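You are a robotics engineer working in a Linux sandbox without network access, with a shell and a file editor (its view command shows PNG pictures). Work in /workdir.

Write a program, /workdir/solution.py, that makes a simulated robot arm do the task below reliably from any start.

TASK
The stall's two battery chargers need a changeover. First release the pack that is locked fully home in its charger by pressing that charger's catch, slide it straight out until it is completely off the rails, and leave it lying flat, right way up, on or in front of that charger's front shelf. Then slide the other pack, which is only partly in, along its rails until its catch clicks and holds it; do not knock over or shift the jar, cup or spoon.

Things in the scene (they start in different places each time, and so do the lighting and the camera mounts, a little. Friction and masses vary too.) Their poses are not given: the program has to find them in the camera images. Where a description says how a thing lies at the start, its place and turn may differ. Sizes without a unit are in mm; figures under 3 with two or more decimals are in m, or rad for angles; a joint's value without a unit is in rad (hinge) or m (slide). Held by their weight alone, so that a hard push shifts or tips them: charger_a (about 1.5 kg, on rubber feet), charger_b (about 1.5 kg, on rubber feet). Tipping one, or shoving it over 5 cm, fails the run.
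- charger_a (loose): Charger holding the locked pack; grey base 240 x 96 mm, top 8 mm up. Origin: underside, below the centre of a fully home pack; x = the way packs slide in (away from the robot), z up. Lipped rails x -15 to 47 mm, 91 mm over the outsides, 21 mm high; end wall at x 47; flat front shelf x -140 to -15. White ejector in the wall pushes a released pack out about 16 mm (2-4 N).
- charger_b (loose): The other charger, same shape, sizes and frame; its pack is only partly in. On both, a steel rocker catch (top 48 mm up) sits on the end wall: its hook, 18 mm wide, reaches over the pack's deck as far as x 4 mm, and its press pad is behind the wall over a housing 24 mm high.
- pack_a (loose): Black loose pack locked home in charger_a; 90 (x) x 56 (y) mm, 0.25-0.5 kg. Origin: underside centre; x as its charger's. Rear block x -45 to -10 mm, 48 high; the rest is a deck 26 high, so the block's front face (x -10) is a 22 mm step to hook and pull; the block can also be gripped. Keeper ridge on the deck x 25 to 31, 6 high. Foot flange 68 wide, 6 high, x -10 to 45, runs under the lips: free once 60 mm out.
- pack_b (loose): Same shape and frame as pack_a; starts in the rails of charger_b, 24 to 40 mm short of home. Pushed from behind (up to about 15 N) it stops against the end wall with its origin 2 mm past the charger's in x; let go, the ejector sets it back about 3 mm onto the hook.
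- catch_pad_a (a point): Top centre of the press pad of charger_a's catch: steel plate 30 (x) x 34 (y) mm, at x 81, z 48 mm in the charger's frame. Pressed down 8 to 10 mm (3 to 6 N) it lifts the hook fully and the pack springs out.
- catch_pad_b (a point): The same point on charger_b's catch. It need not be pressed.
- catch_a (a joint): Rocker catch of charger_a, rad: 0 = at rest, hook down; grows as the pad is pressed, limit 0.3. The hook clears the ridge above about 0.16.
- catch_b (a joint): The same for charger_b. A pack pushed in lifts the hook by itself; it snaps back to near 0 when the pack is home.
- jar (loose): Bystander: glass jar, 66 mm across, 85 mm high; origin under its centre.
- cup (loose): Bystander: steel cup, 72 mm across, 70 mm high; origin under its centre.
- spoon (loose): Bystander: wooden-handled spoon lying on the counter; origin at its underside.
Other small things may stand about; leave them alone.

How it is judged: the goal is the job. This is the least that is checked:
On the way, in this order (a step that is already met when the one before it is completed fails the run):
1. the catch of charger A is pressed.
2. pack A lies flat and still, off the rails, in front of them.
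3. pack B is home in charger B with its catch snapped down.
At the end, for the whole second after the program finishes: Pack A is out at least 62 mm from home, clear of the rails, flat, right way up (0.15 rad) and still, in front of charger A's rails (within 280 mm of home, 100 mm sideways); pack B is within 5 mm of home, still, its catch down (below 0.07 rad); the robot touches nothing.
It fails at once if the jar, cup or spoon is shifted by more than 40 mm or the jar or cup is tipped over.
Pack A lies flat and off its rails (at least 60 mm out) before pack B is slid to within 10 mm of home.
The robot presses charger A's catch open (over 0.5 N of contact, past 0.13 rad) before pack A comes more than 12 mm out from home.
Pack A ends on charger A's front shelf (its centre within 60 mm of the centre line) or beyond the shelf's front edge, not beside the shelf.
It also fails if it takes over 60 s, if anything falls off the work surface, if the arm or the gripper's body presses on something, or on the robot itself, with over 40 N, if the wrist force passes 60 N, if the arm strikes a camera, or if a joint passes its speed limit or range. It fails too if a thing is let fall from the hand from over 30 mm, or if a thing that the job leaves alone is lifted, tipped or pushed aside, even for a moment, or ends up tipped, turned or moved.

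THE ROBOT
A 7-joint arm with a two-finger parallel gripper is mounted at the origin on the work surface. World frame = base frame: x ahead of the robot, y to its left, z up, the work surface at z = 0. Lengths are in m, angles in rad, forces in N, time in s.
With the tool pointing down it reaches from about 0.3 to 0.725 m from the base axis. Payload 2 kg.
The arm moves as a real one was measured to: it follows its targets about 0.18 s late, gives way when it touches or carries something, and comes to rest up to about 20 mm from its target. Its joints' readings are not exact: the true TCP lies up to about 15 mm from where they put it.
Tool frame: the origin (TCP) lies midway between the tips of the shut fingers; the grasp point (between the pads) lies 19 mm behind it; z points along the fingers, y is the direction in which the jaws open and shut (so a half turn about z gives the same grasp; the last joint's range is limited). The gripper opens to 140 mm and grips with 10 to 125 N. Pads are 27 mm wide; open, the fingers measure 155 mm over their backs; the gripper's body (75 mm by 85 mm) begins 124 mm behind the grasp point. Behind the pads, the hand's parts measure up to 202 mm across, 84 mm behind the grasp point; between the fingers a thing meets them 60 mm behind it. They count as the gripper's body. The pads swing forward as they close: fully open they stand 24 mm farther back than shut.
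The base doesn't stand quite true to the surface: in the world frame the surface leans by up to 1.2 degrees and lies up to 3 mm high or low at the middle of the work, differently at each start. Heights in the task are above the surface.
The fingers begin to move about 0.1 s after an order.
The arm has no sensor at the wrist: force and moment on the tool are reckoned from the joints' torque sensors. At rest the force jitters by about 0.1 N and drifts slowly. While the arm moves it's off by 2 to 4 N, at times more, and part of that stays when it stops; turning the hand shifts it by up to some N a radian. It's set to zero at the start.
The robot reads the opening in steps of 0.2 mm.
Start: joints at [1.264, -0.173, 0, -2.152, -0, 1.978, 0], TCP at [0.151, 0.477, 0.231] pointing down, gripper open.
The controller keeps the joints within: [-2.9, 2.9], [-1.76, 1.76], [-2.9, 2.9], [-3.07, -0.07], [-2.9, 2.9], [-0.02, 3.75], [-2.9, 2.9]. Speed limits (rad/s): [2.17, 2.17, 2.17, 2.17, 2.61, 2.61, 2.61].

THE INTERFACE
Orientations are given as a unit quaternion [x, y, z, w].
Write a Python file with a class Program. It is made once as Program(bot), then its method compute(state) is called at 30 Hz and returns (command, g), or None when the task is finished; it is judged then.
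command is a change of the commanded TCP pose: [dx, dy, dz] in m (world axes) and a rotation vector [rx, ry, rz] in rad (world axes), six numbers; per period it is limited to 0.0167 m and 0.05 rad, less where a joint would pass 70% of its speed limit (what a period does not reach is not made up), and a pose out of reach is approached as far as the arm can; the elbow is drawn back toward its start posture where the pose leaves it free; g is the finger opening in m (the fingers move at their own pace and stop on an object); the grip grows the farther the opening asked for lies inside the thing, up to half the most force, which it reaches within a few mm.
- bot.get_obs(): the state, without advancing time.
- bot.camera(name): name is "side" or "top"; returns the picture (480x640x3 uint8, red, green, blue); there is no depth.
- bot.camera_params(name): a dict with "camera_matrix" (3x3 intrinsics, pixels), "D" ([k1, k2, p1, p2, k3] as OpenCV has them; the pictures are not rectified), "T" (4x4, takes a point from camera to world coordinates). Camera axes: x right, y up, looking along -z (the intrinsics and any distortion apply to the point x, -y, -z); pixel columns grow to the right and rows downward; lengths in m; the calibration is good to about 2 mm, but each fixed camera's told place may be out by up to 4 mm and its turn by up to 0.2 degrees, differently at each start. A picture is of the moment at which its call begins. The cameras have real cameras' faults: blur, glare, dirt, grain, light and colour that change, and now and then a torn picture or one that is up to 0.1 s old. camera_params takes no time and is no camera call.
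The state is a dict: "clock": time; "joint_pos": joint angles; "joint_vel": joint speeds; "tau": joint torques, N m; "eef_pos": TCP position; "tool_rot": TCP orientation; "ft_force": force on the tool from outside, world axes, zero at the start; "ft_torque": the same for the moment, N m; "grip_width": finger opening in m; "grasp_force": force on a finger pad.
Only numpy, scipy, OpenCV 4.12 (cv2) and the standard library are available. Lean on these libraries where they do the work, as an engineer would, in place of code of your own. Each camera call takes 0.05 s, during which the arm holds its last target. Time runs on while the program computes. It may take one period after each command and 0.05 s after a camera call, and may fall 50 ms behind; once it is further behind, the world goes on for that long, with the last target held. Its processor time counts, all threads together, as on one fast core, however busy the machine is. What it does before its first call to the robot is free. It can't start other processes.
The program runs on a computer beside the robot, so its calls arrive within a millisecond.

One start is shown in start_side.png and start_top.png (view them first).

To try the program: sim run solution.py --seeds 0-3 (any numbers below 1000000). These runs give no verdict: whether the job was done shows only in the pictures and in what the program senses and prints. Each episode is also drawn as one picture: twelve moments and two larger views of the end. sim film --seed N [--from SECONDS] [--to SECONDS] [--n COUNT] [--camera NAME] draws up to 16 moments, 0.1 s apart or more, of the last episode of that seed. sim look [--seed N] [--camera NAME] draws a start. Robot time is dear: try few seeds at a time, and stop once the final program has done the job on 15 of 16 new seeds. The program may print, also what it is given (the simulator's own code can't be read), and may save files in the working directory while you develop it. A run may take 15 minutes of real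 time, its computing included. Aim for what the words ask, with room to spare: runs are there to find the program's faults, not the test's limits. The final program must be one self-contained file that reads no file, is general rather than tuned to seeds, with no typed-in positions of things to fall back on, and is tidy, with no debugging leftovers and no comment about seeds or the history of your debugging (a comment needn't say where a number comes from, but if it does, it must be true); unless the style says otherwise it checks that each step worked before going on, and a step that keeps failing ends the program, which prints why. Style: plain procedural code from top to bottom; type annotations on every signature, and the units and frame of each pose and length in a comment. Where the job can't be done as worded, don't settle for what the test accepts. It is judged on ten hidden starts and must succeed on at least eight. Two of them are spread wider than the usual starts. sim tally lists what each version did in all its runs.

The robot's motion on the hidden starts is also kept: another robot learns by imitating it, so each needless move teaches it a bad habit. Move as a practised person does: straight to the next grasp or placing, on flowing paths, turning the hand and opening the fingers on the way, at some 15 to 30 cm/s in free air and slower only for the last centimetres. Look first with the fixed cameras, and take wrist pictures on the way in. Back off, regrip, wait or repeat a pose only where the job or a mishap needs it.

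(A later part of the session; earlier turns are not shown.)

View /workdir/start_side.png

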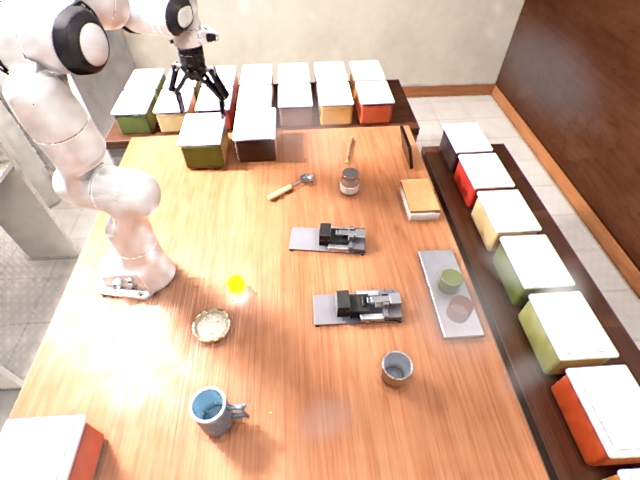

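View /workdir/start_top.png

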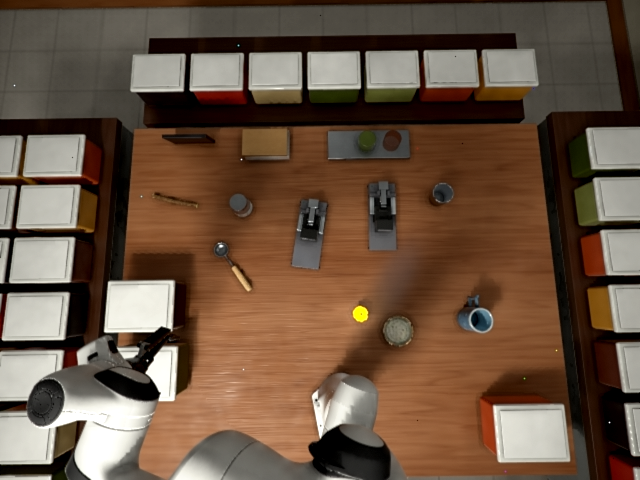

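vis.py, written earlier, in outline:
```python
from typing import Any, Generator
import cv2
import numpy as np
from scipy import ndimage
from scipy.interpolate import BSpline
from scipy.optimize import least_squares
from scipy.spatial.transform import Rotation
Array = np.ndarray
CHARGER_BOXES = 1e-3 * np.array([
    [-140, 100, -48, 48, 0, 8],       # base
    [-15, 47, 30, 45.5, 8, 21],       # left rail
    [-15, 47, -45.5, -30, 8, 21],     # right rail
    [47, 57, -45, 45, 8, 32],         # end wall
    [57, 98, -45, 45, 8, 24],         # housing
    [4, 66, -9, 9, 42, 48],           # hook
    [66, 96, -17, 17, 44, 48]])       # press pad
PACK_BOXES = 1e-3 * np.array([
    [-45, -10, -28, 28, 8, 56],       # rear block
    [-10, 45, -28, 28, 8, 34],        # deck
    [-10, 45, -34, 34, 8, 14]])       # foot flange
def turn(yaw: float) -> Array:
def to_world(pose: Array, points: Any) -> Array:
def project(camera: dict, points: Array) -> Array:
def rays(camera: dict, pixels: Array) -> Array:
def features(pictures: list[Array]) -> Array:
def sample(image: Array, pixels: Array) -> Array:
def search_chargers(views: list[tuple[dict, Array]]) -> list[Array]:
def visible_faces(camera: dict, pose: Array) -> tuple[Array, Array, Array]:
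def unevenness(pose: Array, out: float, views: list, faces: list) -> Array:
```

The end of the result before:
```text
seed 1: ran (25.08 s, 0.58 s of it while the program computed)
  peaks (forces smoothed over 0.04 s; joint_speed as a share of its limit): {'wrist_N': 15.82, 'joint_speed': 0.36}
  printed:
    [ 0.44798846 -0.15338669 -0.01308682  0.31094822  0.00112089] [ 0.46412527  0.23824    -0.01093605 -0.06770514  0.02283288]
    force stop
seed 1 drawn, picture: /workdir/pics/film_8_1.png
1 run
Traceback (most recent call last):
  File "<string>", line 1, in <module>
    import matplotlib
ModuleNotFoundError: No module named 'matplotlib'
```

View /workdir/pics/film_8_1.png

```bash
cd /workdir; cat > sh.py <<'E'
from vis import *
import pickle,sys
np.set_printoptions(precision=1,suppress=True,linewidth=200,floatmode='fixed')
d=pickle.load(open(sys.argv[1],'rb'))
for tag,st,g,tr,yaw,grip in d['log'][::4]:
    C=d['B'] if tag in('toB','push','leave') else d['A'];R=turn(C[3])
    rv=(Rotation.from_quat(st['tool_rot'])*Rotation.from_matrix(turn(yaw)@np.diag([1,-1,-1])).inv()).as_rotvec()
    print(f"{tag:7s}{st['clock']:5.2f}",(g-C[:3])@R*1e3,(st['eef_pos']-C[:3])@R*1e3,'tr',tr@R*1e3,'F',st['ft_force']@R,'r',np.degrees(rv),f"{st['grip_width']*1e3:.1f} {st['grasp_force']:.0f}")
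o=[]
for tag,st,ims in d['pics']:
    col=[]
    for n in ims:
        u=project(d['p'][n],st['eef_pos'][None])[0];c=u.astype(int)-[0,10]
        im=cv2.resize(cv2.getRectSubPix(ims[n],(111,111),(float(c[0]),float(c[1])))[...,::-1],None,fx=3,fy=3,interpolation=cv2.INTER_CUBIC)
        cv2.circle(im,tuple(np.int32((u-c+55.5)*3)),2,(0,255,0),-1);cv2.putText(im,tag,(5,20),0,.7,(0,255,255),2);col.append(im)
    o.append(np.vstack(col))
while len(o)%6:o.append(o[0]*0)
cv2.imwrite('m.png',np.vstack([np.hstack(o[i:i+6]) for i in range(0,len(o),6)]))
E
python3 sh.py data/e1.pkl
```

View /workdir/m.png

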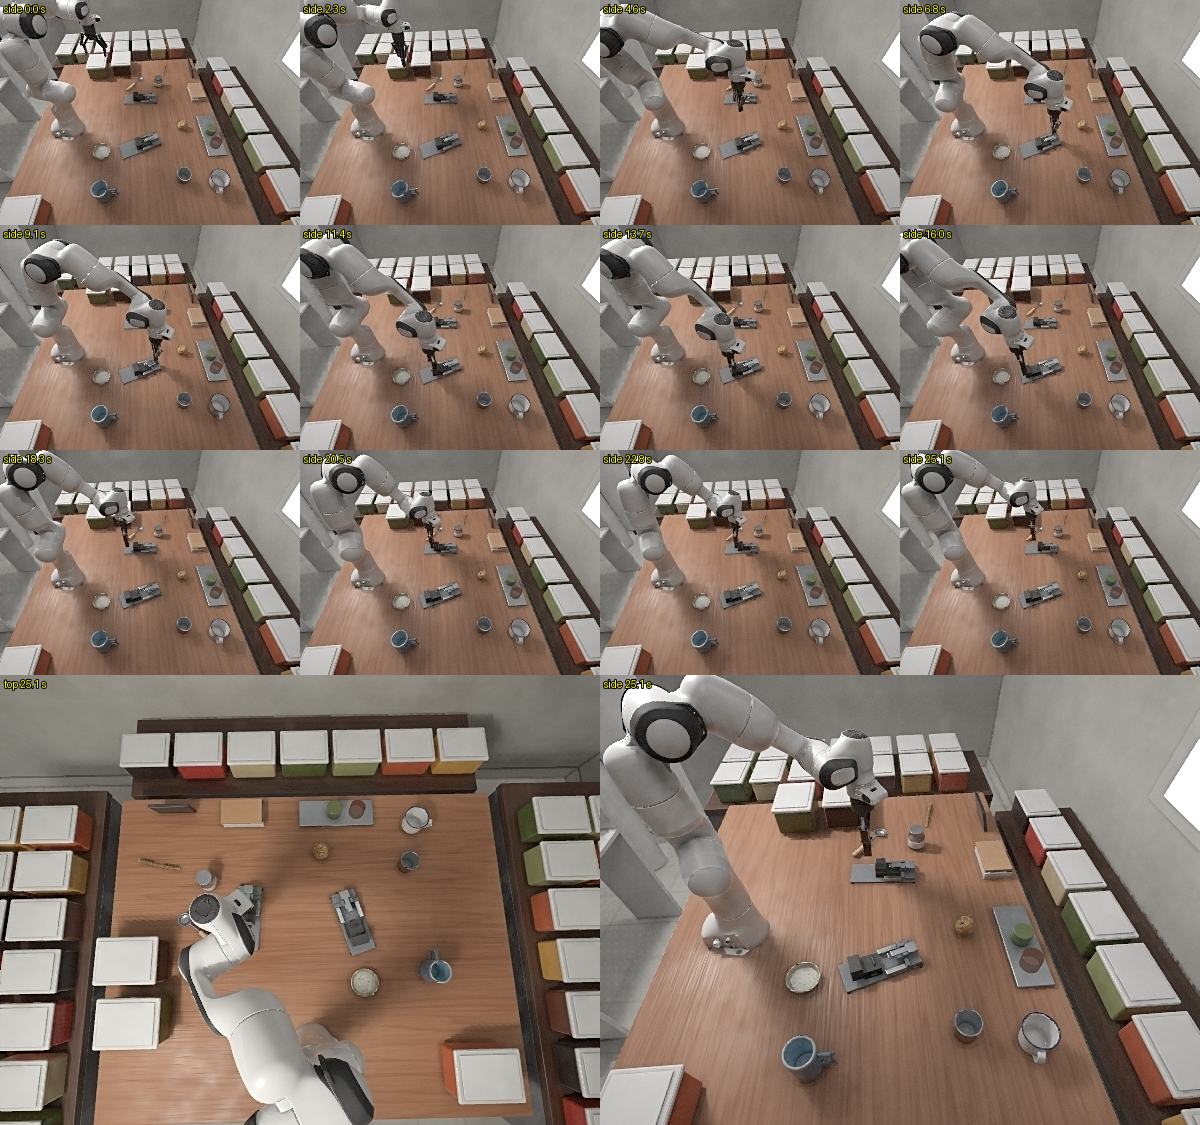

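```text
start   0.00 [-90.5 690.0 242.7] [-90.5 690.0 242.7] tr [0.0 0.0 0.0] F [0.0 0.0 0.0] r [-0.2  0.1 -0.0] 140.0 0
go      1.02 [-90.4 689.5 242.6] [-90.5 690.0 242.7] tr [0.0 0.0 0.0] F [-0.1  0.2  0.0] r [-0.2  0.1  0.0] 140.0 0
go      1.15 [-89.4 685.8 242.4] [-90.5 690.0 242.7] tr [0.0 0.0 0.0] F [ 0.1  0.3 -0.5] r [-0.2  0.1  0.3] 125.9 0
go      1.28 [-87.5 678.6 241.9] [-90.5 689.6 242.3] tr [0.0 0.0 0.0] F [0.1 0.8 0.6] r [-0.2  0.1  0.8] 92.7 0
go      1.42 [-84.8 668.1 241.3] [-89.5 687.0 240.6] tr [0.0 0.0 0.0] F [-0.1  1.1  1.0] r [-0.4  0.2  1.3] 59.3 0
go      1.55 [-81.3 654.6 240.4] [-86.5 680.7 237.9] tr [0.0 0.0 0.0] F [1.5 2.5 0.3] r [-0.7  0.4  1.6] 25.9 0
go      1.68 [-77.1 638.2 239.3] [-82.7 670.0 236.0] tr [0.0 0.0 0.0] F [ 0.1  1.7 -0.9] r [-0.9  0.6  1.7] 0.2 0
go      1.82 [-72.2 619.3 238.0] [-78.8 655.9 235.4] tr [0.0 0.0 0.0] F [-1.6  2.2 -0.2] r [-0.9  0.8  1.7] 0.0 0
go      1.95 [-66.7 598.0 236.4] [-74.7 638.7 235.1] tr [0.0 0.0 0.0] F [0.6 2.2 0.3] r [-0.9  1.0  1.7] 0.0 0
go      2.08 [-60.6 574.6 234.6] [-69.5 618.4 234.4] tr [0.0 0.0 0.0] F [-0.3  2.6 -1.4] r [-1.0  1.0  1.7] 0.0 0
go      2.22 [-54.1 549.3 232.6] [-63.5 595.5 233.2] tr [0.0 0.0 0.0] F [0.3 1.1 0.8] r [-1.0  1.0  1.8] 0.0 0
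go      2.35 [-47.1 522.3 230.3] [-57.0 570.5 231.5] tr [0.0 0.0 0.0] F [ 1.4  1.8 -1.0] r [-1.1  1.1  2.0] 0.0 0
go      2.48 [-39.8 493.9 227.7] [-49.9 543.7 229.5] tr [0.0 0.0 0.0] F [-0.8  1.9  0.4] r [-1.1  1.1  2.2] 0.0 0
go      2.62 [-32.1 464.3 224.8] [-42.5 515.5 227.2] tr [0.0 0.0 0.0] F [ 0.8  1.5 -0.5] r [-1.1  1.2  2.4] 0.0 0
go      2.75 [-24.2 433.7 221.7] [-35.0 485.9 224.6] tr [0.0 0.0 0.0] F [ 0.5  1.1 -0.7] r [-1.0  1.2  2.5] 0.0 0
go      2.98 [-16.1 402.3 218.2] [-25.4 443.6 220.7] tr [0.0 0.0 0.0] F [-1.6  1.4 -0.1] r [-0.7  1.3  1.8] 0.0 0
go      3.12 [ -7.8 370.5 214.3] [-20.9 424.5 218.5] tr [0.0 0.0 0.0] F [-0.0  2.7  0.0] r [-0.7  1.2  2.6] 0.0 0
go      3.25 [  0.5 338.4 210.1] [-12.6 395.2 214.8] tr [0.0 0.0 0.0] F [ 0.1  1.4 -1.2] r [-0.8  1.1  2.9] 0.0 0
go      3.38 [  8.8 306.2 205.6] [ -3.7 361.2 210.7] tr [0.0 0.0 0.0] F [-2.8  1.0  0.8] r [-0.6  1.2  2.8] 0.0 0
go      3.52 [ 17.0 274.3 200.6] [  3.7 328.2 207.5] tr [0.0 0.0 0.0] F [-0.2  2.9 -0.1] r [-0.2  1.0  2.8] 0.0 0
go      3.75 [ 25.2 242.8 195.2] [ 11.0 285.4 204.2] tr [0.0 0.0 0.0] F [-1.5  2.2 -1.4] r [0.6 0.7 1.9] 0.0 0
go      3.88 [ 33.2 212.0 189.3] [ 15.5 268.3 200.8] tr [0.0 0.0 0.0] F [-2.3  2.4  1.9] r [0.8 0.4 2.7] 0.0 0
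go      4.02 [ 40.9 182.1 182.9] [ 21.1 241.8 193.2] tr [0.0 0.0 0.0] F [-2.6  3.1  0.2] r [1.1 0.2 2.8] 0.0 0
go      4.15 [ 48.3 153.4 176.0] [ 27.6 209.8 186.0] tr [0.0 0.0 0.0] F [-3.0  2.2  0.3] r [ 1.0 -0.0  2.8] 0.0 0
go      4.28 [ 55.4 126.2 168.5] [ 34.6 177.3 179.6] tr [0.0 0.0 0.0] F [-3.9  3.4  0.0] r [ 0.6 -0.2  2.7] 0.0 0
go      4.52 [ 62.0 100.7 160.4] [ 43.7 136.1 169.0] tr [0.0 0.0 0.0] F [-3.3  1.6 -0.6] r [-0.2 -0.0  1.9] 0.0 0
go      4.65 [ 68.0  77.2 151.6] [ 49.5 122.1 164.3] tr [0.0 0.0 0.0] F [-3.9  2.4  0.4] r [-0.1 -0.0  2.4] 0.0 0
go      4.78 [ 73.5  56.2 142.2] [ 55.6 101.1 158.0] tr [0.0 0.0 0.0] F [-3.1  2.0 -0.2] r [ 0.1 -0.2  2.3] 0.0 0
go      4.92 [ 78.2  37.9 132.0] [ 60.8  77.7 149.5] tr [0.0 0.0 0.0] F [-4.6  1.5 -0.7] r [ 0.2 -0.2  2.0] 0.0 0
go      5.05 [ 82.1  22.9 121.1] [ 65.7  56.8 139.5] tr [0.0 0.0 0.0] F [-4.1  2.5  0.7] r [ 0.2 -0.1  1.7] 0.0 0
go      5.18 [ 85.0  11.6 109.9] [ 69.9  38.9 128.6] tr [0.0 0.0 0.0] F [-4.2  2.1  1.1] r [0.1 0.0 1.3] 0.0 0
go      5.32 [86.8  4.5 98.9] [ 73.2  24.4 117.3] tr [0.0 0.0 0.0] F [-2.9  2.6  1.7] r [-0.1  0.2  0.9] 0.0 0
go      5.45 [87.7  1.1 89.5] [ 75.9  14.3 105.8] tr [0.0 0.0 0.0] F [-5.0  0.6  1.1] r [-0.2  0.3  0.6] 0.0 0
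go      5.58 [88.0  0.1 83.0] [77.6  8.4 94.8] tr [0.0 0.0 0.0] F [-4.9  1.0  1.1] r [-0.4  0.5  0.2] 0.0 0
go      5.72 [88.0  0.0 80.1] [78.4  5.9 85.7] tr [0.0 0.0 0.0] F [-4.5  1.1  0.3] r [-0.5  0.6 -0.0] 0.0 0
go      5.85 [88.0  0.0 80.0] [78.6  5.2 80.0] tr [0.0 0.0 0.0] F [-4.5  0.7  0.4] r [-0.5  0.7 -0.1] 0.0 0
go      5.98 [88.0  0.0 80.0] [78.9  5.4 78.2] tr [0.0 0.0 0.0] F [-5.8  2.4  0.9] r [-0.4  0.7 -0.1] 0.0 0
go      6.12 [88.0  0.0 80.0] [79.8  5.5 78.3] tr [0.0 0.0 0.0] F [-4.9  1.9  0.5] r [-0.3  0.7 -0.1] 0.0 0
go      6.25 [88.0  0.0 80.0] [80.5  5.7 78.4] tr [0.0 0.0 0.0] F [-5.8  2.6  0.5] r [-0.2  0.6 -0.1] 0.0 0
go      6.38 [88.0  0.0 80.0] [80.9  6.1 78.2] tr [0.0 0.0 0.0] F [-6.5  2.3  0.2] r [-0.1  0.6 -0.2] 0.0 0
go      6.52 [88.0  0.0 80.0] [81.2  6.5 78.0] tr [0.0 0.0 0.0] F [-5.2  1.7  0.2] r [ 0.1  0.6 -0.2] 0.0 0
trim    6.65 [88.0  0.0 80.0] [81.5  6.9 77.8] tr [ 1.3 -1.4  0.4] F [-3.9  2.1  0.4] r [ 0.2  0.6 -0.2] 0.0 0
trim    6.78 [88.0  0.0 80.0] [82.3  7.0 78.1] tr [ 2.9 -3.2  1.0] F [-4.2  1.9  0.4] r [ 0.3  0.5 -0.2] 0.0 0
trim    6.92 [88.0  0.0 80.0] [84.0  5.9 79.4] tr [ 4.2 -4.9  1.3] F [-3.6  2.2 -0.8] r [ 0.3  0.3 -0.2] 0.0 0
trim    7.05 [88.0  0.0 80.0] [86.0  4.2 80.8] tr [ 4.9 -6.2  1.2] F [-2.7  0.7 -0.9] r [ 0.4  0.1 -0.3] 0.0 0
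trim    7.18 [88.0  0.0 80.0] [87.5  2.7 81.2] tr [ 5.2 -7.1  0.9] F [-5.2  1.7 -0.8] r [ 0.4 -0.1 -0.4] 0.0 0
trim    7.32 [88.0  0.0 80.0] [88.3  1.7 80.8] tr [ 5.2 -7.6  0.7] F [-5.5  1.7  0.5] r [ 0.5 -0.1 -0.4] 0.0 0
trim    7.45 [88.0  0.0 80.0] [88.7  1.3 80.1] tr [ 5.0 -8.0  0.6] F [-5.9  1.9  0.3] r [ 0.5 -0.1 -0.5] 0.0 0
trim    7.58 [88.0  0.0 80.0] [88.9  1.1 79.7] tr [ 4.8 -8.3  0.6] F [-5.9  2.0  0.8] r [ 0.6 -0.0 -0.5] 0.0 0
trim    7.72 [88.0  0.0 80.0] [89.0  1.1 79.6] tr [ 4.6 -8.6  0.7] F [-5.2  1.9  0.9] r [ 0.7 -0.1 -0.6] 0.0 0
press   7.95 [88.0  0.0 77.0] [88.9  0.6 79.6] tr [ 4.5 -8.7  0.7] F [-4.6  1.0  1.0] r [ 0.7 -0.1 -0.6] 0.0 0
press   8.08 [88.0  0.0 73.0] [88.7  0.7 79.1] tr [ 4.5 -8.7  0.7] F [-4.3  1.4  1.9] r [ 0.8 -0.0 -0.6] 0.0 0
press   8.22 [88.0  0.0 69.0] [88.0  1.3 76.9] tr [ 4.5 -8.7  0.7] F [-3.3  2.0  0.6] r [ 0.8  0.2 -0.5] 0.0 0
press   8.35 [88.0  0.0 65.0] [88.0  1.2 73.2] tr [ 4.5 -8.7  0.7] F [-4.9  0.5  1.2] r [ 0.8  0.3 -0.5] 0.0 0
press   8.48 [88.0  0.0 61.0] [88.3  0.8 68.8] tr [ 4.5 -8.7  0.7] F [-3.9  1.7  1.7] r [ 0.8  0.3 -0.5] 0.0 0
press   8.62 [88.0  0.0 57.0] [88.7  0.7 66.7] tr [ 4.5 -8.7  0.7] F [-5.7  2.5  5.7] r [ 0.8  0.3 -0.5] -0.0 2
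press   8.75 [88.0  0.0 53.0] [88.8  0.6 66.6] tr [ 4.5 -8.7  0.7] F [-5.7  2.6  6.2] r [ 0.8  0.3 -0.5] -0.0 2
press   8.88 [88.0  0.0 49.0] [89.1  0.6 65.4] tr [ 4.5 -8.7  0.7] F [-6.2  2.8  7.7] r [ 0.9  0.3 -0.5] -0.0 3
press   9.02 [88.0  0.0 45.0] [89.6  0.6 63.1] tr [ 4.5 -8.7  0.7] F [-6.0  2.2  7.4] r [ 0.9  0.2 -0.4] -0.0 3
press   9.15 [88.0  0.0 43.0] [89.8  0.6 61.5] tr [ 4.5 -8.7  0.7] F [-7.4  2.2 14.4] r [ 0.9  0.2 -0.4] -0.0 5
press   9.28 [88.0  0.0 43.0] [89.8  0.6 61.4] tr [ 4.5 -8.7  0.7] F [-7.3  3.0 15.5] r [ 0.9  0.2 -0.4] -0.0 6
press   9.42 [88.0  0.0 43.0] [89.7  0.6 61.4] tr [ 4.5 -8.7  0.7] F [-7.5  3.1 16.4] r [ 0.9  0.2 -0.3] -0.0 7
press   9.55 [88.0  0.0 43.0] [89.7  0.6 61.4] tr [ 4.5 -8.7  0.7] F [-7.2  3.1 16.5] r [ 0.9  0.2 -0.3] -0.0 7
up      9.78 [88.0  0.0 48.9] [89.7  0.6 61.4] tr [ 4.1 -8.8 -2.9] F [-7.3  3.2 16.9] r [ 0.9  0.2 -0.2] -0.0 7
up      9.92 [88.0  0.0 68.7] [89.8  0.5 61.5] tr [ 3.7 -8.9 -7.8] F [-7.7  3.6 14.3] r [ 0.9  0.2 -0.2] -0.0 6
up     10.05 [88.0  0.0 90.0] [90.0  0.3 62.2] tr [  3.2  -9.0 -10.9] F [-6.9  3.4  8.1] r [ 0.9  0.2 -0.1] -0.0 3
up     10.18 [ 88.0   0.0 100.0] [89.2  0.4 66.9] tr [ 2.7 -9.1 -9.7] F [-3.9  2.3  1.2] r [0.8 0.2 0.1] -0.0 1
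togrip 10.42 [79.8  0.0 99.9] [93.8 -4.7 81.8] tr [ 1.5 -8.3 -4.9] F [-3.5  1.3 -0.3] r [ 0.6 -0.6  0.1] -0.0 0
togrip 10.55 [58.6 -0.0 99.0] [92.4 -5.6 85.7] tr [-0.1 -6.9 -0.7] F [-2.6  2.6 -1.5] r [ 0.5 -0.6  0.1] 30.6 0
togrip 10.68 [29.1  0.0 95.5] [83.6 -7.6 88.6] tr [-2.5 -5.0  2.5] F [-1.8  1.0 -0.4] r [ 0.5 -0.4 -0.3] 64.0 0
togrip 10.82 [-2.8  0.0 86.6] [59.8 -7.9 90.0] tr [-5.8 -2.9  5.0] F [-0.4  2.3 -0.3] r [ 0.4  0.2 -0.9] 94.3 0
togrip 10.95 [-29.6   0.0  69.5] [24.3 -6.4 89.4] tr [-8.4 -1.1  6.4] F [-3.1  1.8  0.6] r [ 0.6  1.0 -1.2] 95.0 0
togrip 11.08 [-42.7   0.0  47.3] [-11.7  -5.3  82.5] tr [-9.7  0.5  6.4] F [-4.0  1.5  1.1] r [ 0.6  1.0 -1.3] 95.0 0
togrip 11.22 [-45.0   0.0  32.1] [-38.9  -1.9  66.2] tr [-9.6  1.4  5.3] F [-5.6  0.2  0.3] r [ 0.7  0.7 -1.4] 95.0 0
togrip 11.35 [-45.0   0.0  30.0] [-52.4   4.1  47.1] tr [-8.0  0.9  3.5] F [-3.4  1.3 -1.2] r [ 0.6  0.5 -1.4] 95.0 0
togrip 11.48 [-45.0   0.0  30.0] [-56.0   6.9  36.6] tr [-5.3 -0.8  1.6] F [-3.5  0.2  0.5] r [ 0.5  0.4 -1.3] 95.0 0
togrip 11.62 [-45.0   0.0  30.0] [-55.2   6.9  33.5] tr [-2.5 -2.6  0.4] F [-4.1  1.2 -0.1] r [ 0.4  0.4 -1.2] 95.0 0
togrip 11.75 [-45.0   0.0  30.0] [-53.8   7.0  32.2] tr [ 0.0 -4.5 -0.3] F [-4.1  1.4 -0.8] r [ 0.3  0.3 -1.0] 95.0 0
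grip   11.98 [-45.0   0.0  30.0] [-50.7   5.3  31.6] tr [ 0.6 -4.9 -0.4] F [-4.5  0.5  0.1] r [ 0.2  0.3 -0.8] 95.0 0
grip   12.12 [-45.0   0.0  30.0] [-49.1  -0.3  33.0] tr [ 0.6 -4.9 -0.4] F [-4.7 -3.6  1.4] r [-0.1 -0.1 -1.0] 72.8 3
grip   12.25 [-45.0   0.0  30.0] [-49.8  -9.3  35.5] tr [ 0.6 -4.9 -0.4] F [-8.1  1.0  5.1] r [-0.4 -0.6 -1.3] 54.5 64
grip   12.38 [-45.0   0.0  30.0] [-49.1  -8.5  35.5] tr [ 0.6 -4.9 -0.4] F [-8.6 -1.5  4.8] r [-0.4 -0.6 -1.2] 54.5 64
grip   12.52 [-45.0   0.0  30.0] [-49.1  -8.5  35.5] tr [ 0.6 -4.9 -0.4] F [-8.2 -0.8  5.0] r [-0.4 -0.6 -1.2] 54.5 64
grip   12.65 [-45.0   0.0  30.0] [-49.1  -8.5  35.5] tr [ 0.6 -4.9 -0.4] F [-8.0 -0.6  4.9] r [-0.4 -0.6 -1.2] 54.5 64
grip   12.78 [-45.0   0.0  30.0] [-49.1  -8.5  35.5] tr [ 0.6 -4.9 -0.4] F [-8.1 -0.6  4.7] r [-0.4 -0.6 -1.2] 54.5 64
pull   12.92 [-47.0   0.0  30.0] [-49.1  -8.5  35.5] tr [ 0.6 -4.9 -0.4] F [-8.0 -0.7  4.5] r [-0.4 -0.6 -1.2] 54.5 64
pull   13.15 [-55.0  -0.0  30.0] [-49.1  -8.5  35.5] tr [ 0.6 -4.9 -0.4] F [-7.2 -0.1  4.3] r [-0.4 -0.5 -1.2] 54.5 64
pull   13.28 [-63.0  -0.0  30.0] [-49.3  -8.6  35.4] tr [ 0.6 -4.9 -0.4] F [-4.6  1.5  6.0] r [-0.4 -0.5 -1.2] 54.5 64
pull   13.42 [-71.0  -0.0  30.0] [-49.6  -8.6  35.3] tr [ 0.6 -4.9 -0.4] F [-1.7  1.9  7.0] r [-0.4 -0.5 -1.1] 54.5 64
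pull   13.55 [-79.0  -0.0  30.0] [-52.1  -8.9  35.4] tr [ 0.6 -4.9 -0.4] F [1.1 2.6 6.2] r [-0.4 -0.5 -0.9] 54.5 64
pull   13.68 [-87.0  -0.0  30.0] [-58.5  -9.1  35.5] tr [ 0.6 -4.9 -0.4] F [0.1 2.4 5.8] r [-0.3 -0.5 -0.7] 54.5 64
pull   13.82 [-95.0  -0.0  30.0] [-66.7  -9.2  35.6] tr [ 0.6 -4.9 -0.4] F [1.3 1.2 4.6] r [-0.2 -0.5 -0.8] 54.5 64
pull   13.95 [-103.0   -0.0   30.0] [-74.8  -8.9  35.7] tr [ 0.6 -4.9 -0.4] F [-0.8  1.9  4.9] r [-0.2 -0.5 -0.8] 54.5 64
pull   14.08 [-111.0   -0.0   30.0] [-82.4  -8.5  35.8] tr [ 0.6 -4.9 -0.4] F [0.0 1.8 6.5] r [-0.1 -0.5 -0.8] 54.5 64
pull   14.22 [-115.0   -0.0   30.0] [-89.8  -8.0  35.9] tr [ 0.6 -4.9 -0.4] F [1.7 1.8 5.3] r [-0.1 -0.6 -0.8] 54.5 64
pull   14.35 [-115.0   -0.0   30.0] [-96.7  -7.6  36.0] tr [ 0.6 -4.9 -0.4] F [-1.6  1.1  5.6] r [ 0.0 -0.6 -0.9] 54.5 64
pull   14.48 [-115.0   -0.0   30.0] [-100.0   -7.0   36.0] tr [ 0.6 -4.9 -0.4] F [-2.1  1.5  3.9] r [ 0.0 -0.6 -0.9] 54.5 64
pull   14.62 [-115.0   -0.0   30.0] [-100.4   -7.0   36.0] tr [ 0.6 -4.9 -0.4] F [-1.0  2.1  4.3] r [ 0.0 -0.7 -0.9] 54.5 64
release14.85 [-115.0   -0.0   30.0] [-100.4   -7.0   36.0] tr [ 0.6 -4.9 -0.4] F [-0.8  2.4  4.7] r [ 0.0 -0.7 -0.9] 54.5 64
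release14.98 [-115.0   -0.0   30.0] [-104.6   -4.3   33.3] tr [ 0.6 -4.9 -0.4] F [-2.7 -0.8  0.3] r [ 0.2 -0.3 -1.1] 76.8 0
release15.12 [-115.0   -0.0   30.0] [-110.9   -0.7   29.4] tr [ 0.6 -4.9 -0.4] F [-5.1 -0.6  1.3] r [ 0.5  0.3 -1.2] 95.0 0
release15.25 [-115.0   -0.0   30.0] [-112.6   -0.1   28.6] tr [ 0.6 -4.9 -0.4] F [-3.3  0.5 -0.5] r [ 0.6  0.4 -1.2] 95.0 0
release15.38 [-115.0   -0.0   30.9] [-112.5   -0.1   28.6] tr [ 0.4 -4.9 -0.3] F [-3.2  0.3 -0.3] r [ 0.6  0.4 -1.2] 95.0 0
release15.52 [-115.0   -0.0   48.1] [-112.5   -0.0   28.6] tr [-0.2 -4.9  0.1] F [-3.2  0.2 -0.4] r [ 0.6  0.4 -1.2] 95.0 0
release15.65 [-115.0   -0.0   75.4] [-112.0   -0.7   30.8] tr [-1.0 -4.8  0.8] F [-4.1  0.6 -2.8] r [ 0.5  0.3 -1.2] 95.0 0
release15.78 [-115.0   -0.0   96.6] [-112.6    0.5   44.9] tr [-1.7 -4.8  3.7] F [-4.4  1.7 -4.4] r [ 0.7  0.5 -1.2] 95.0 0
toB    15.92 [ -96.5 -433.5   97.9] [ -93.4 -433.0   69.9] tr [-0.5 -5.5  7.5] F [-4.1  0.8 -1.3] r [ 0.8  0.3 -1.2] 95.0 0
toB    16.05 [ -96.6 -427.3   98.2] [ -91.9 -433.6   94.3] tr [-1.6 -5.7  9.6] F [-4.2  0.1  0.6] r [ 0.6 -0.4 -0.9] 81.0 0
toB    16.18 [ -96.7 -415.5   98.8] [ -92.4 -432.2  104.7] tr [-2.7 -5.8  8.6] F [-5.5 -0.6 -0.3] r [ 0.5 -0.7 -0.2] 47.6 0
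toB    16.32 [ -97.0 -398.7   99.5] [ -93.1 -427.6  105.9] tr [-3.7 -5.0  6.5] F [-3.6 -0.7  0.3] r [ 0.3 -0.5  1.3] 14.4 0
toB    16.45 [ -97.3 -377.5  100.3] [ -95.5 -418.2  102.8] tr [-4.3 -3.1  5.1] F [-3.0 -1.1 -0.3] r [0.1 0.1 2.2] 0.0 0
toB    16.58 [ -97.7 -352.7  101.1] [ -96.9 -400.1  100.0] tr [-4.5 -0.5  4.7] F [-3.6 -1.9  0.4] r [0.1 0.4 2.7] 0.0 0
toB    16.72 [ -98.1 -324.8  101.8] [ -96.2 -373.9   99.4] tr [-4.7  1.5  5.0] F [-4.7 -1.6 -0.1] r [0.1 0.4 3.0] 0.0 0
toB    16.85 [ -98.5 -294.5  102.2] [ -95.8 -343.4  100.7] tr [-5.1  2.3  5.2] F [-3.3  0.9 -0.2] r [0.2 0.4 3.3] 0.0 0
toB    16.98 [ -99.0 -262.5  102.2] [ -96.3 -311.4  102.4] tr [-5.7  2.2  5.2] F [-5.4 -2.3  1.0] r [0.2 0.3 3.5] 0.0 0
toB    17.12 [ -99.5 -229.3  101.6] [ -97.4 -279.1  103.7] tr [-6.1  1.5  4.9] F [-4.6 -0.6 -0.1] r [0.1 0.2 3.6] 0.0 0
toB    17.25 [-100.0 -195.7  100.3] [ -98.7 -246.6  103.9] tr [-6.3  0.8  4.5] F [-4.5 -1.7  0.3] r [0.1 0.1 3.7] 0.0 0
toB    17.38 [-100.5 -162.2   98.1] [-102.6 -214.5  102.3] tr [-5.9  0.2  4.1] F [-4.1 -1.1 -0.5] r [-0.0  0.2  3.7] 0.0 0
toB    17.52 [-100.9 -129.7   94.9] [-108.9 -184.5  100.5] tr [-4.2  0.4  3.9] F [-4.5 -1.3 -0.4] r [-0.3  0.3  3.6] 0.0 0
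toB    17.65 [-101.4  -98.8   90.3] [-111.8 -156.0  100.9] tr [-1.3  1.8  3.1] F [-5.7 -2.4 -0.6] r [-0.9 -0.1  3.5] 0.0 0
toB    17.78 [-101.8  -70.3   84.3] [-110.3 -126.5  100.2] tr [1.4 4.1 1.5] F [-4.4  1.5  1.2] r [-1.2 -0.7  3.4] 0.0 0
toB    17.92 [-102.2  -45.0   76.3] [-108.0  -94.4   95.6] tr [ 3.3  6.4 -0.5] F [-5.4 -0.6  0.2] r [-0.9 -1.0  3.0] 0.0 0
toB    18.05 [-102.5  -24.3   66.3] [-106.4  -63.6   87.3] tr [ 4.7  7.7 -2.3] F [-4.8 -0.5 -0.4] r [-0.5 -1.0  2.6] 0.0 0
toB    18.18 [-102.7   -9.6   54.3] [-104.6  -38.5   76.4] tr [ 5.6  8.5 -3.5] F [-4.8 -0.0  0.2] r [-0.5 -0.9  2.3] 0.0 0
toB    18.32 [-102.8   -2.1   42.0] [-103.3  -18.9   63.5] tr [ 5.9  8.9 -4.2] F [-6.0 -1.0  0.8] r [-0.5 -0.7  2.0] 0.0 0
toB    18.45 [-102.8   -0.1   33.2] [-103.0   -5.3   49.4] tr [ 6.0  9.0 -4.4] F [-6.7 -0.3  0.7] r [-0.4 -0.4  1.6] 0.0 0
toB    18.58 [-102.8    0.0   30.0] [-104.0    2.2   36.3] tr [ 6.2  8.4 -4.1] F [-4.8  1.0 -1.0] r [-0.2 -0.1  1.2] 0.0 0
toB    18.72 [-102.8    0.0   30.0] [-104.7    4.2   27.7] tr [ 6.6  7.4 -3.3] F [-4.7 -0.5 -0.5] r [-0.0  0.4  0.9] 0.0 0
toB    18.85 [-102.8    0.0   30.0] [-102.9    4.6   27.5] tr [ 6.9  6.2 -2.5] F [-4.9 -0.3  0.3] r [0.1 0.4 0.7] 0.0 0
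toB    18.98 [-102.8    0.0   30.0] [-102.1    3.9   27.6] tr [ 6.7  5.0 -1.9] F [-5.0 -0.9  0.7] r [0.1 0.4 0.5] 0.0 0
push   19.12 [-101.8   -0.0   30.0] [-101.5    3.3   27.7] tr [ 6.5  4.3 -1.4] F [-5.7 -0.9  0.0] r [0.1 0.4 0.4] 0.0 0
push   19.35 [-97.8  -0.0  30.0] [-101.1    2.8   27.7] tr [ 6.5  4.3 -1.4] F [-5.1 -0.3  0.2] r [0.2 0.4 0.3] 0.0 0
push   19.48 [-93.8  -0.0  30.0] [-99.8   2.2  28.1] tr [ 6.5  4.3 -1.4] F [-5.5 -1.3 -0.2] r [0.2 0.3 0.2] 0.0 0
push   19.62 [-89.8  -0.0  30.0] [-96.2   1.7  29.4] tr [ 6.5  4.3 -1.4] F [-6.7  0.3  0.1] r [0.2 0.1 0.0] 0.0 0
push   19.75 [-85.8  -0.0  30.0] [-91.9   1.8  30.4] tr [ 6.5  4.3 -1.4] F [-7.8 -0.6 -1.1] r [ 0.3 -0.1 -0.1] 0.0 0
push   19.88 [-81.8  -0.0  30.0] [-87.8   2.1  30.5] tr [ 6.5  4.3 -1.4] F [-7.0 -1.0 -1.4] r [ 0.4 -0.2 -0.2] 0.0 0
push   20.02 [-77.8  -0.0  30.0] [-83.7   2.5  30.1] tr [ 6.5  4.3 -1.4] F [-6.8  0.2 -0.7] r [ 0.4 -0.2 -0.3] 0.0 0
push   20.15 [-73.8  -0.0  30.0] [-79.5   3.0  29.8] tr [ 6.5  4.3 -1.4] F [-6.7  0.9 -0.8] r [ 0.5 -0.3 -0.4] 0.0 0
push   20.28 [-69.8  -0.0  30.0] [-75.3   3.5  29.6] tr [ 6.5  4.3 -1.4] F [-6.8  0.3 -0.9] r [ 0.6 -0.3 -0.5] 0.0 0
push   20.42 [-65.8  -0.0  30.0] [-72.4   4.4  29.5] tr [ 6.5  4.3 -1.4] F [-7.8  1.1 -0.3] r [ 0.6 -0.3 -0.7] 0.0 1
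push   20.55 [-61.8  -0.0  30.0] [-69.7   4.9  29.5] tr [ 6.5  4.3 -1.4] F [-6.9 -0.1  1.4] r [ 0.7 -0.3 -0.8] -0.0 1
push   20.68 [-57.8  -0.0  30.0] [-67.4   4.9  29.5] tr [ 6.5  4.3 -1.4] F [-9.8 -1.7  3.2] r [ 0.6 -0.2 -0.9] -0.0 2
push   20.82 [-53.8  -0.0  30.0] [-66.2   5.2  29.5] tr [ 6.5  4.3 -1.4] F [-10.5  -1.3   2.8] r [ 0.5  0.0 -1.0] -0.0 2
push   20.95 [-49.8  -0.0  30.0] [-63.9   5.5  29.5] tr [ 6.5  4.3 -1.4] F [-11.1   0.5   2.3] r [ 0.5  0.1 -1.1] -0.0 2
push   21.08 [-45.8  -0.0  30.0] [-62.5   5.5  29.6] tr [ 6.5  4.3 -1.4] F [-12.0  -0.5   3.0] r [ 0.3  0.4 -1.2] -0.0 3
push   21.22 [-41.8  -0.0  30.0] [-62.4   5.4  29.6] tr [ 6.5  4.3 -1.4] F [-12.6  -0.6   3.4] r [ 0.2  0.7 -1.2] -0.0 4
push   21.35 [-37.8  -0.0  30.0] [-60.9   5.4  29.7] tr [ 6.5  4.3 -1.4] F [-14.9   0.7   4.3] r [ 0.1  0.8 -1.1] -0.0 4
push   21.48 [-33.8  -0.0  30.0] [-59.0   5.3  29.7] tr [ 6.5  4.3 -1.4] F [-16.9   1.4   5.7] r [-0.0  1.0 -1.1] -0.0 5
push   21.62 [-29.8  -0.0  30.0] [-56.3   5.5  29.7] tr [ 6.5  4.3 -1.4] F [-15.6   0.8   5.2] r [-0.0  1.1 -1.0] -0.0 4
push   21.75 [-25.8  -0.0  30.0] [-51.6   5.5  29.6] tr [ 6.5  4.3 -1.4] F [-15.0   1.6   4.4] r [ 0.0  1.1 -1.1] -0.0 4
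push   21.88 [-21.8  -0.0  30.0] [-47.1   5.4  29.6] tr [ 6.5  4.3 -1.4] F [-17.2   1.5   7.3] r [ 0.1  1.1 -1.1] -0.0 6
push   22.02 [-17.8  -0.0  30.0] [-47.2   4.7  29.7] tr [ 6.5  4.3 -1.4] F [-18.6   0.3   4.4] r [-0.2  1.5 -1.0] -0.0 6
push   22.15 [-13.8  -0.0  30.0] [-47.2   4.5  29.7] tr [ 6.5  4.3 -1.4] F [-19.9   1.0   6.4] r [-0.4  1.8 -0.9] -0.0 7
push   22.28 [-12.8  -0.0  30.0] [-47.1   4.2  29.8] tr [ 6.5  4.3 -1.4] F [-19.4   0.1   6.1] r [-0.6  2.1 -0.8] -0.0 6
push   22.42 [-12.8  -0.0  30.0] [-43.9   4.2  29.8] tr [ 6.5  4.3 -1.4] F [-19.2   1.3   6.3] r [-0.5  2.1 -0.8] -0.0 6
leave  22.65 [-16.6  -0.0  30.2] [-40.5   4.1  29.7] tr [ 6.5  4.3 -1.4] F [-19.8   1.9   7.6] r [-0.5  2.0 -0.9] -0.0 6
leave  22.78 [-37.6  -0.0  41.8] [-40.6   4.2  29.7] tr [ 6.5  4.3 -1.4] F [-18.0   0.5   7.7] r [-0.5  2.0 -0.8] -0.0 6
leave  22.92 [-50.1  -0.0  73.4] [-41.2   4.6  30.0] tr [ 6.5  4.3 -1.4] F [-9.1  1.9 -0.6] r [-0.6  1.9 -0.7] 0.0 1
leave  23.05 [-52.7  -0.0 101.8] [-41.3   7.1  38.7] tr [ 6.5  4.3 -1.4] F [-7.3  2.4 -3.6] r [-0.4  1.4 -0.4] 0.0 1
leave  23.18 [-52.8  -0.0 110.0] [-41.2   7.7  65.6] tr [ 5.8  3.8 -0.0] F [-5.8  2.9 -1.2] r [-0.5  0.6 -0.1] 0.0 0
leave  23.32 [-52.8  -0.0 110.0] [-41.0   6.3  95.9] tr [2.7 2.0 4.2] F [-6.5 -0.2  0.2] r [-0.4 -0.4  0.0] 0.0 0
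leave  23.45 [-52.8  -0.0 110.0] [-41.7   5.0 111.9] tr [-0.3  0.5  5.0] F [-5.3  2.1  0.4] r [-0.4 -0.9  0.0] 0.0 0
leave  23.58 [-52.8  -0.0 110.0] [-43.3   4.0 114.6] tr [-3.1 -0.6  3.8] F [-5.0  2.5  0.1] r [-0.4 -0.9 -0.0] 0.0 0
```

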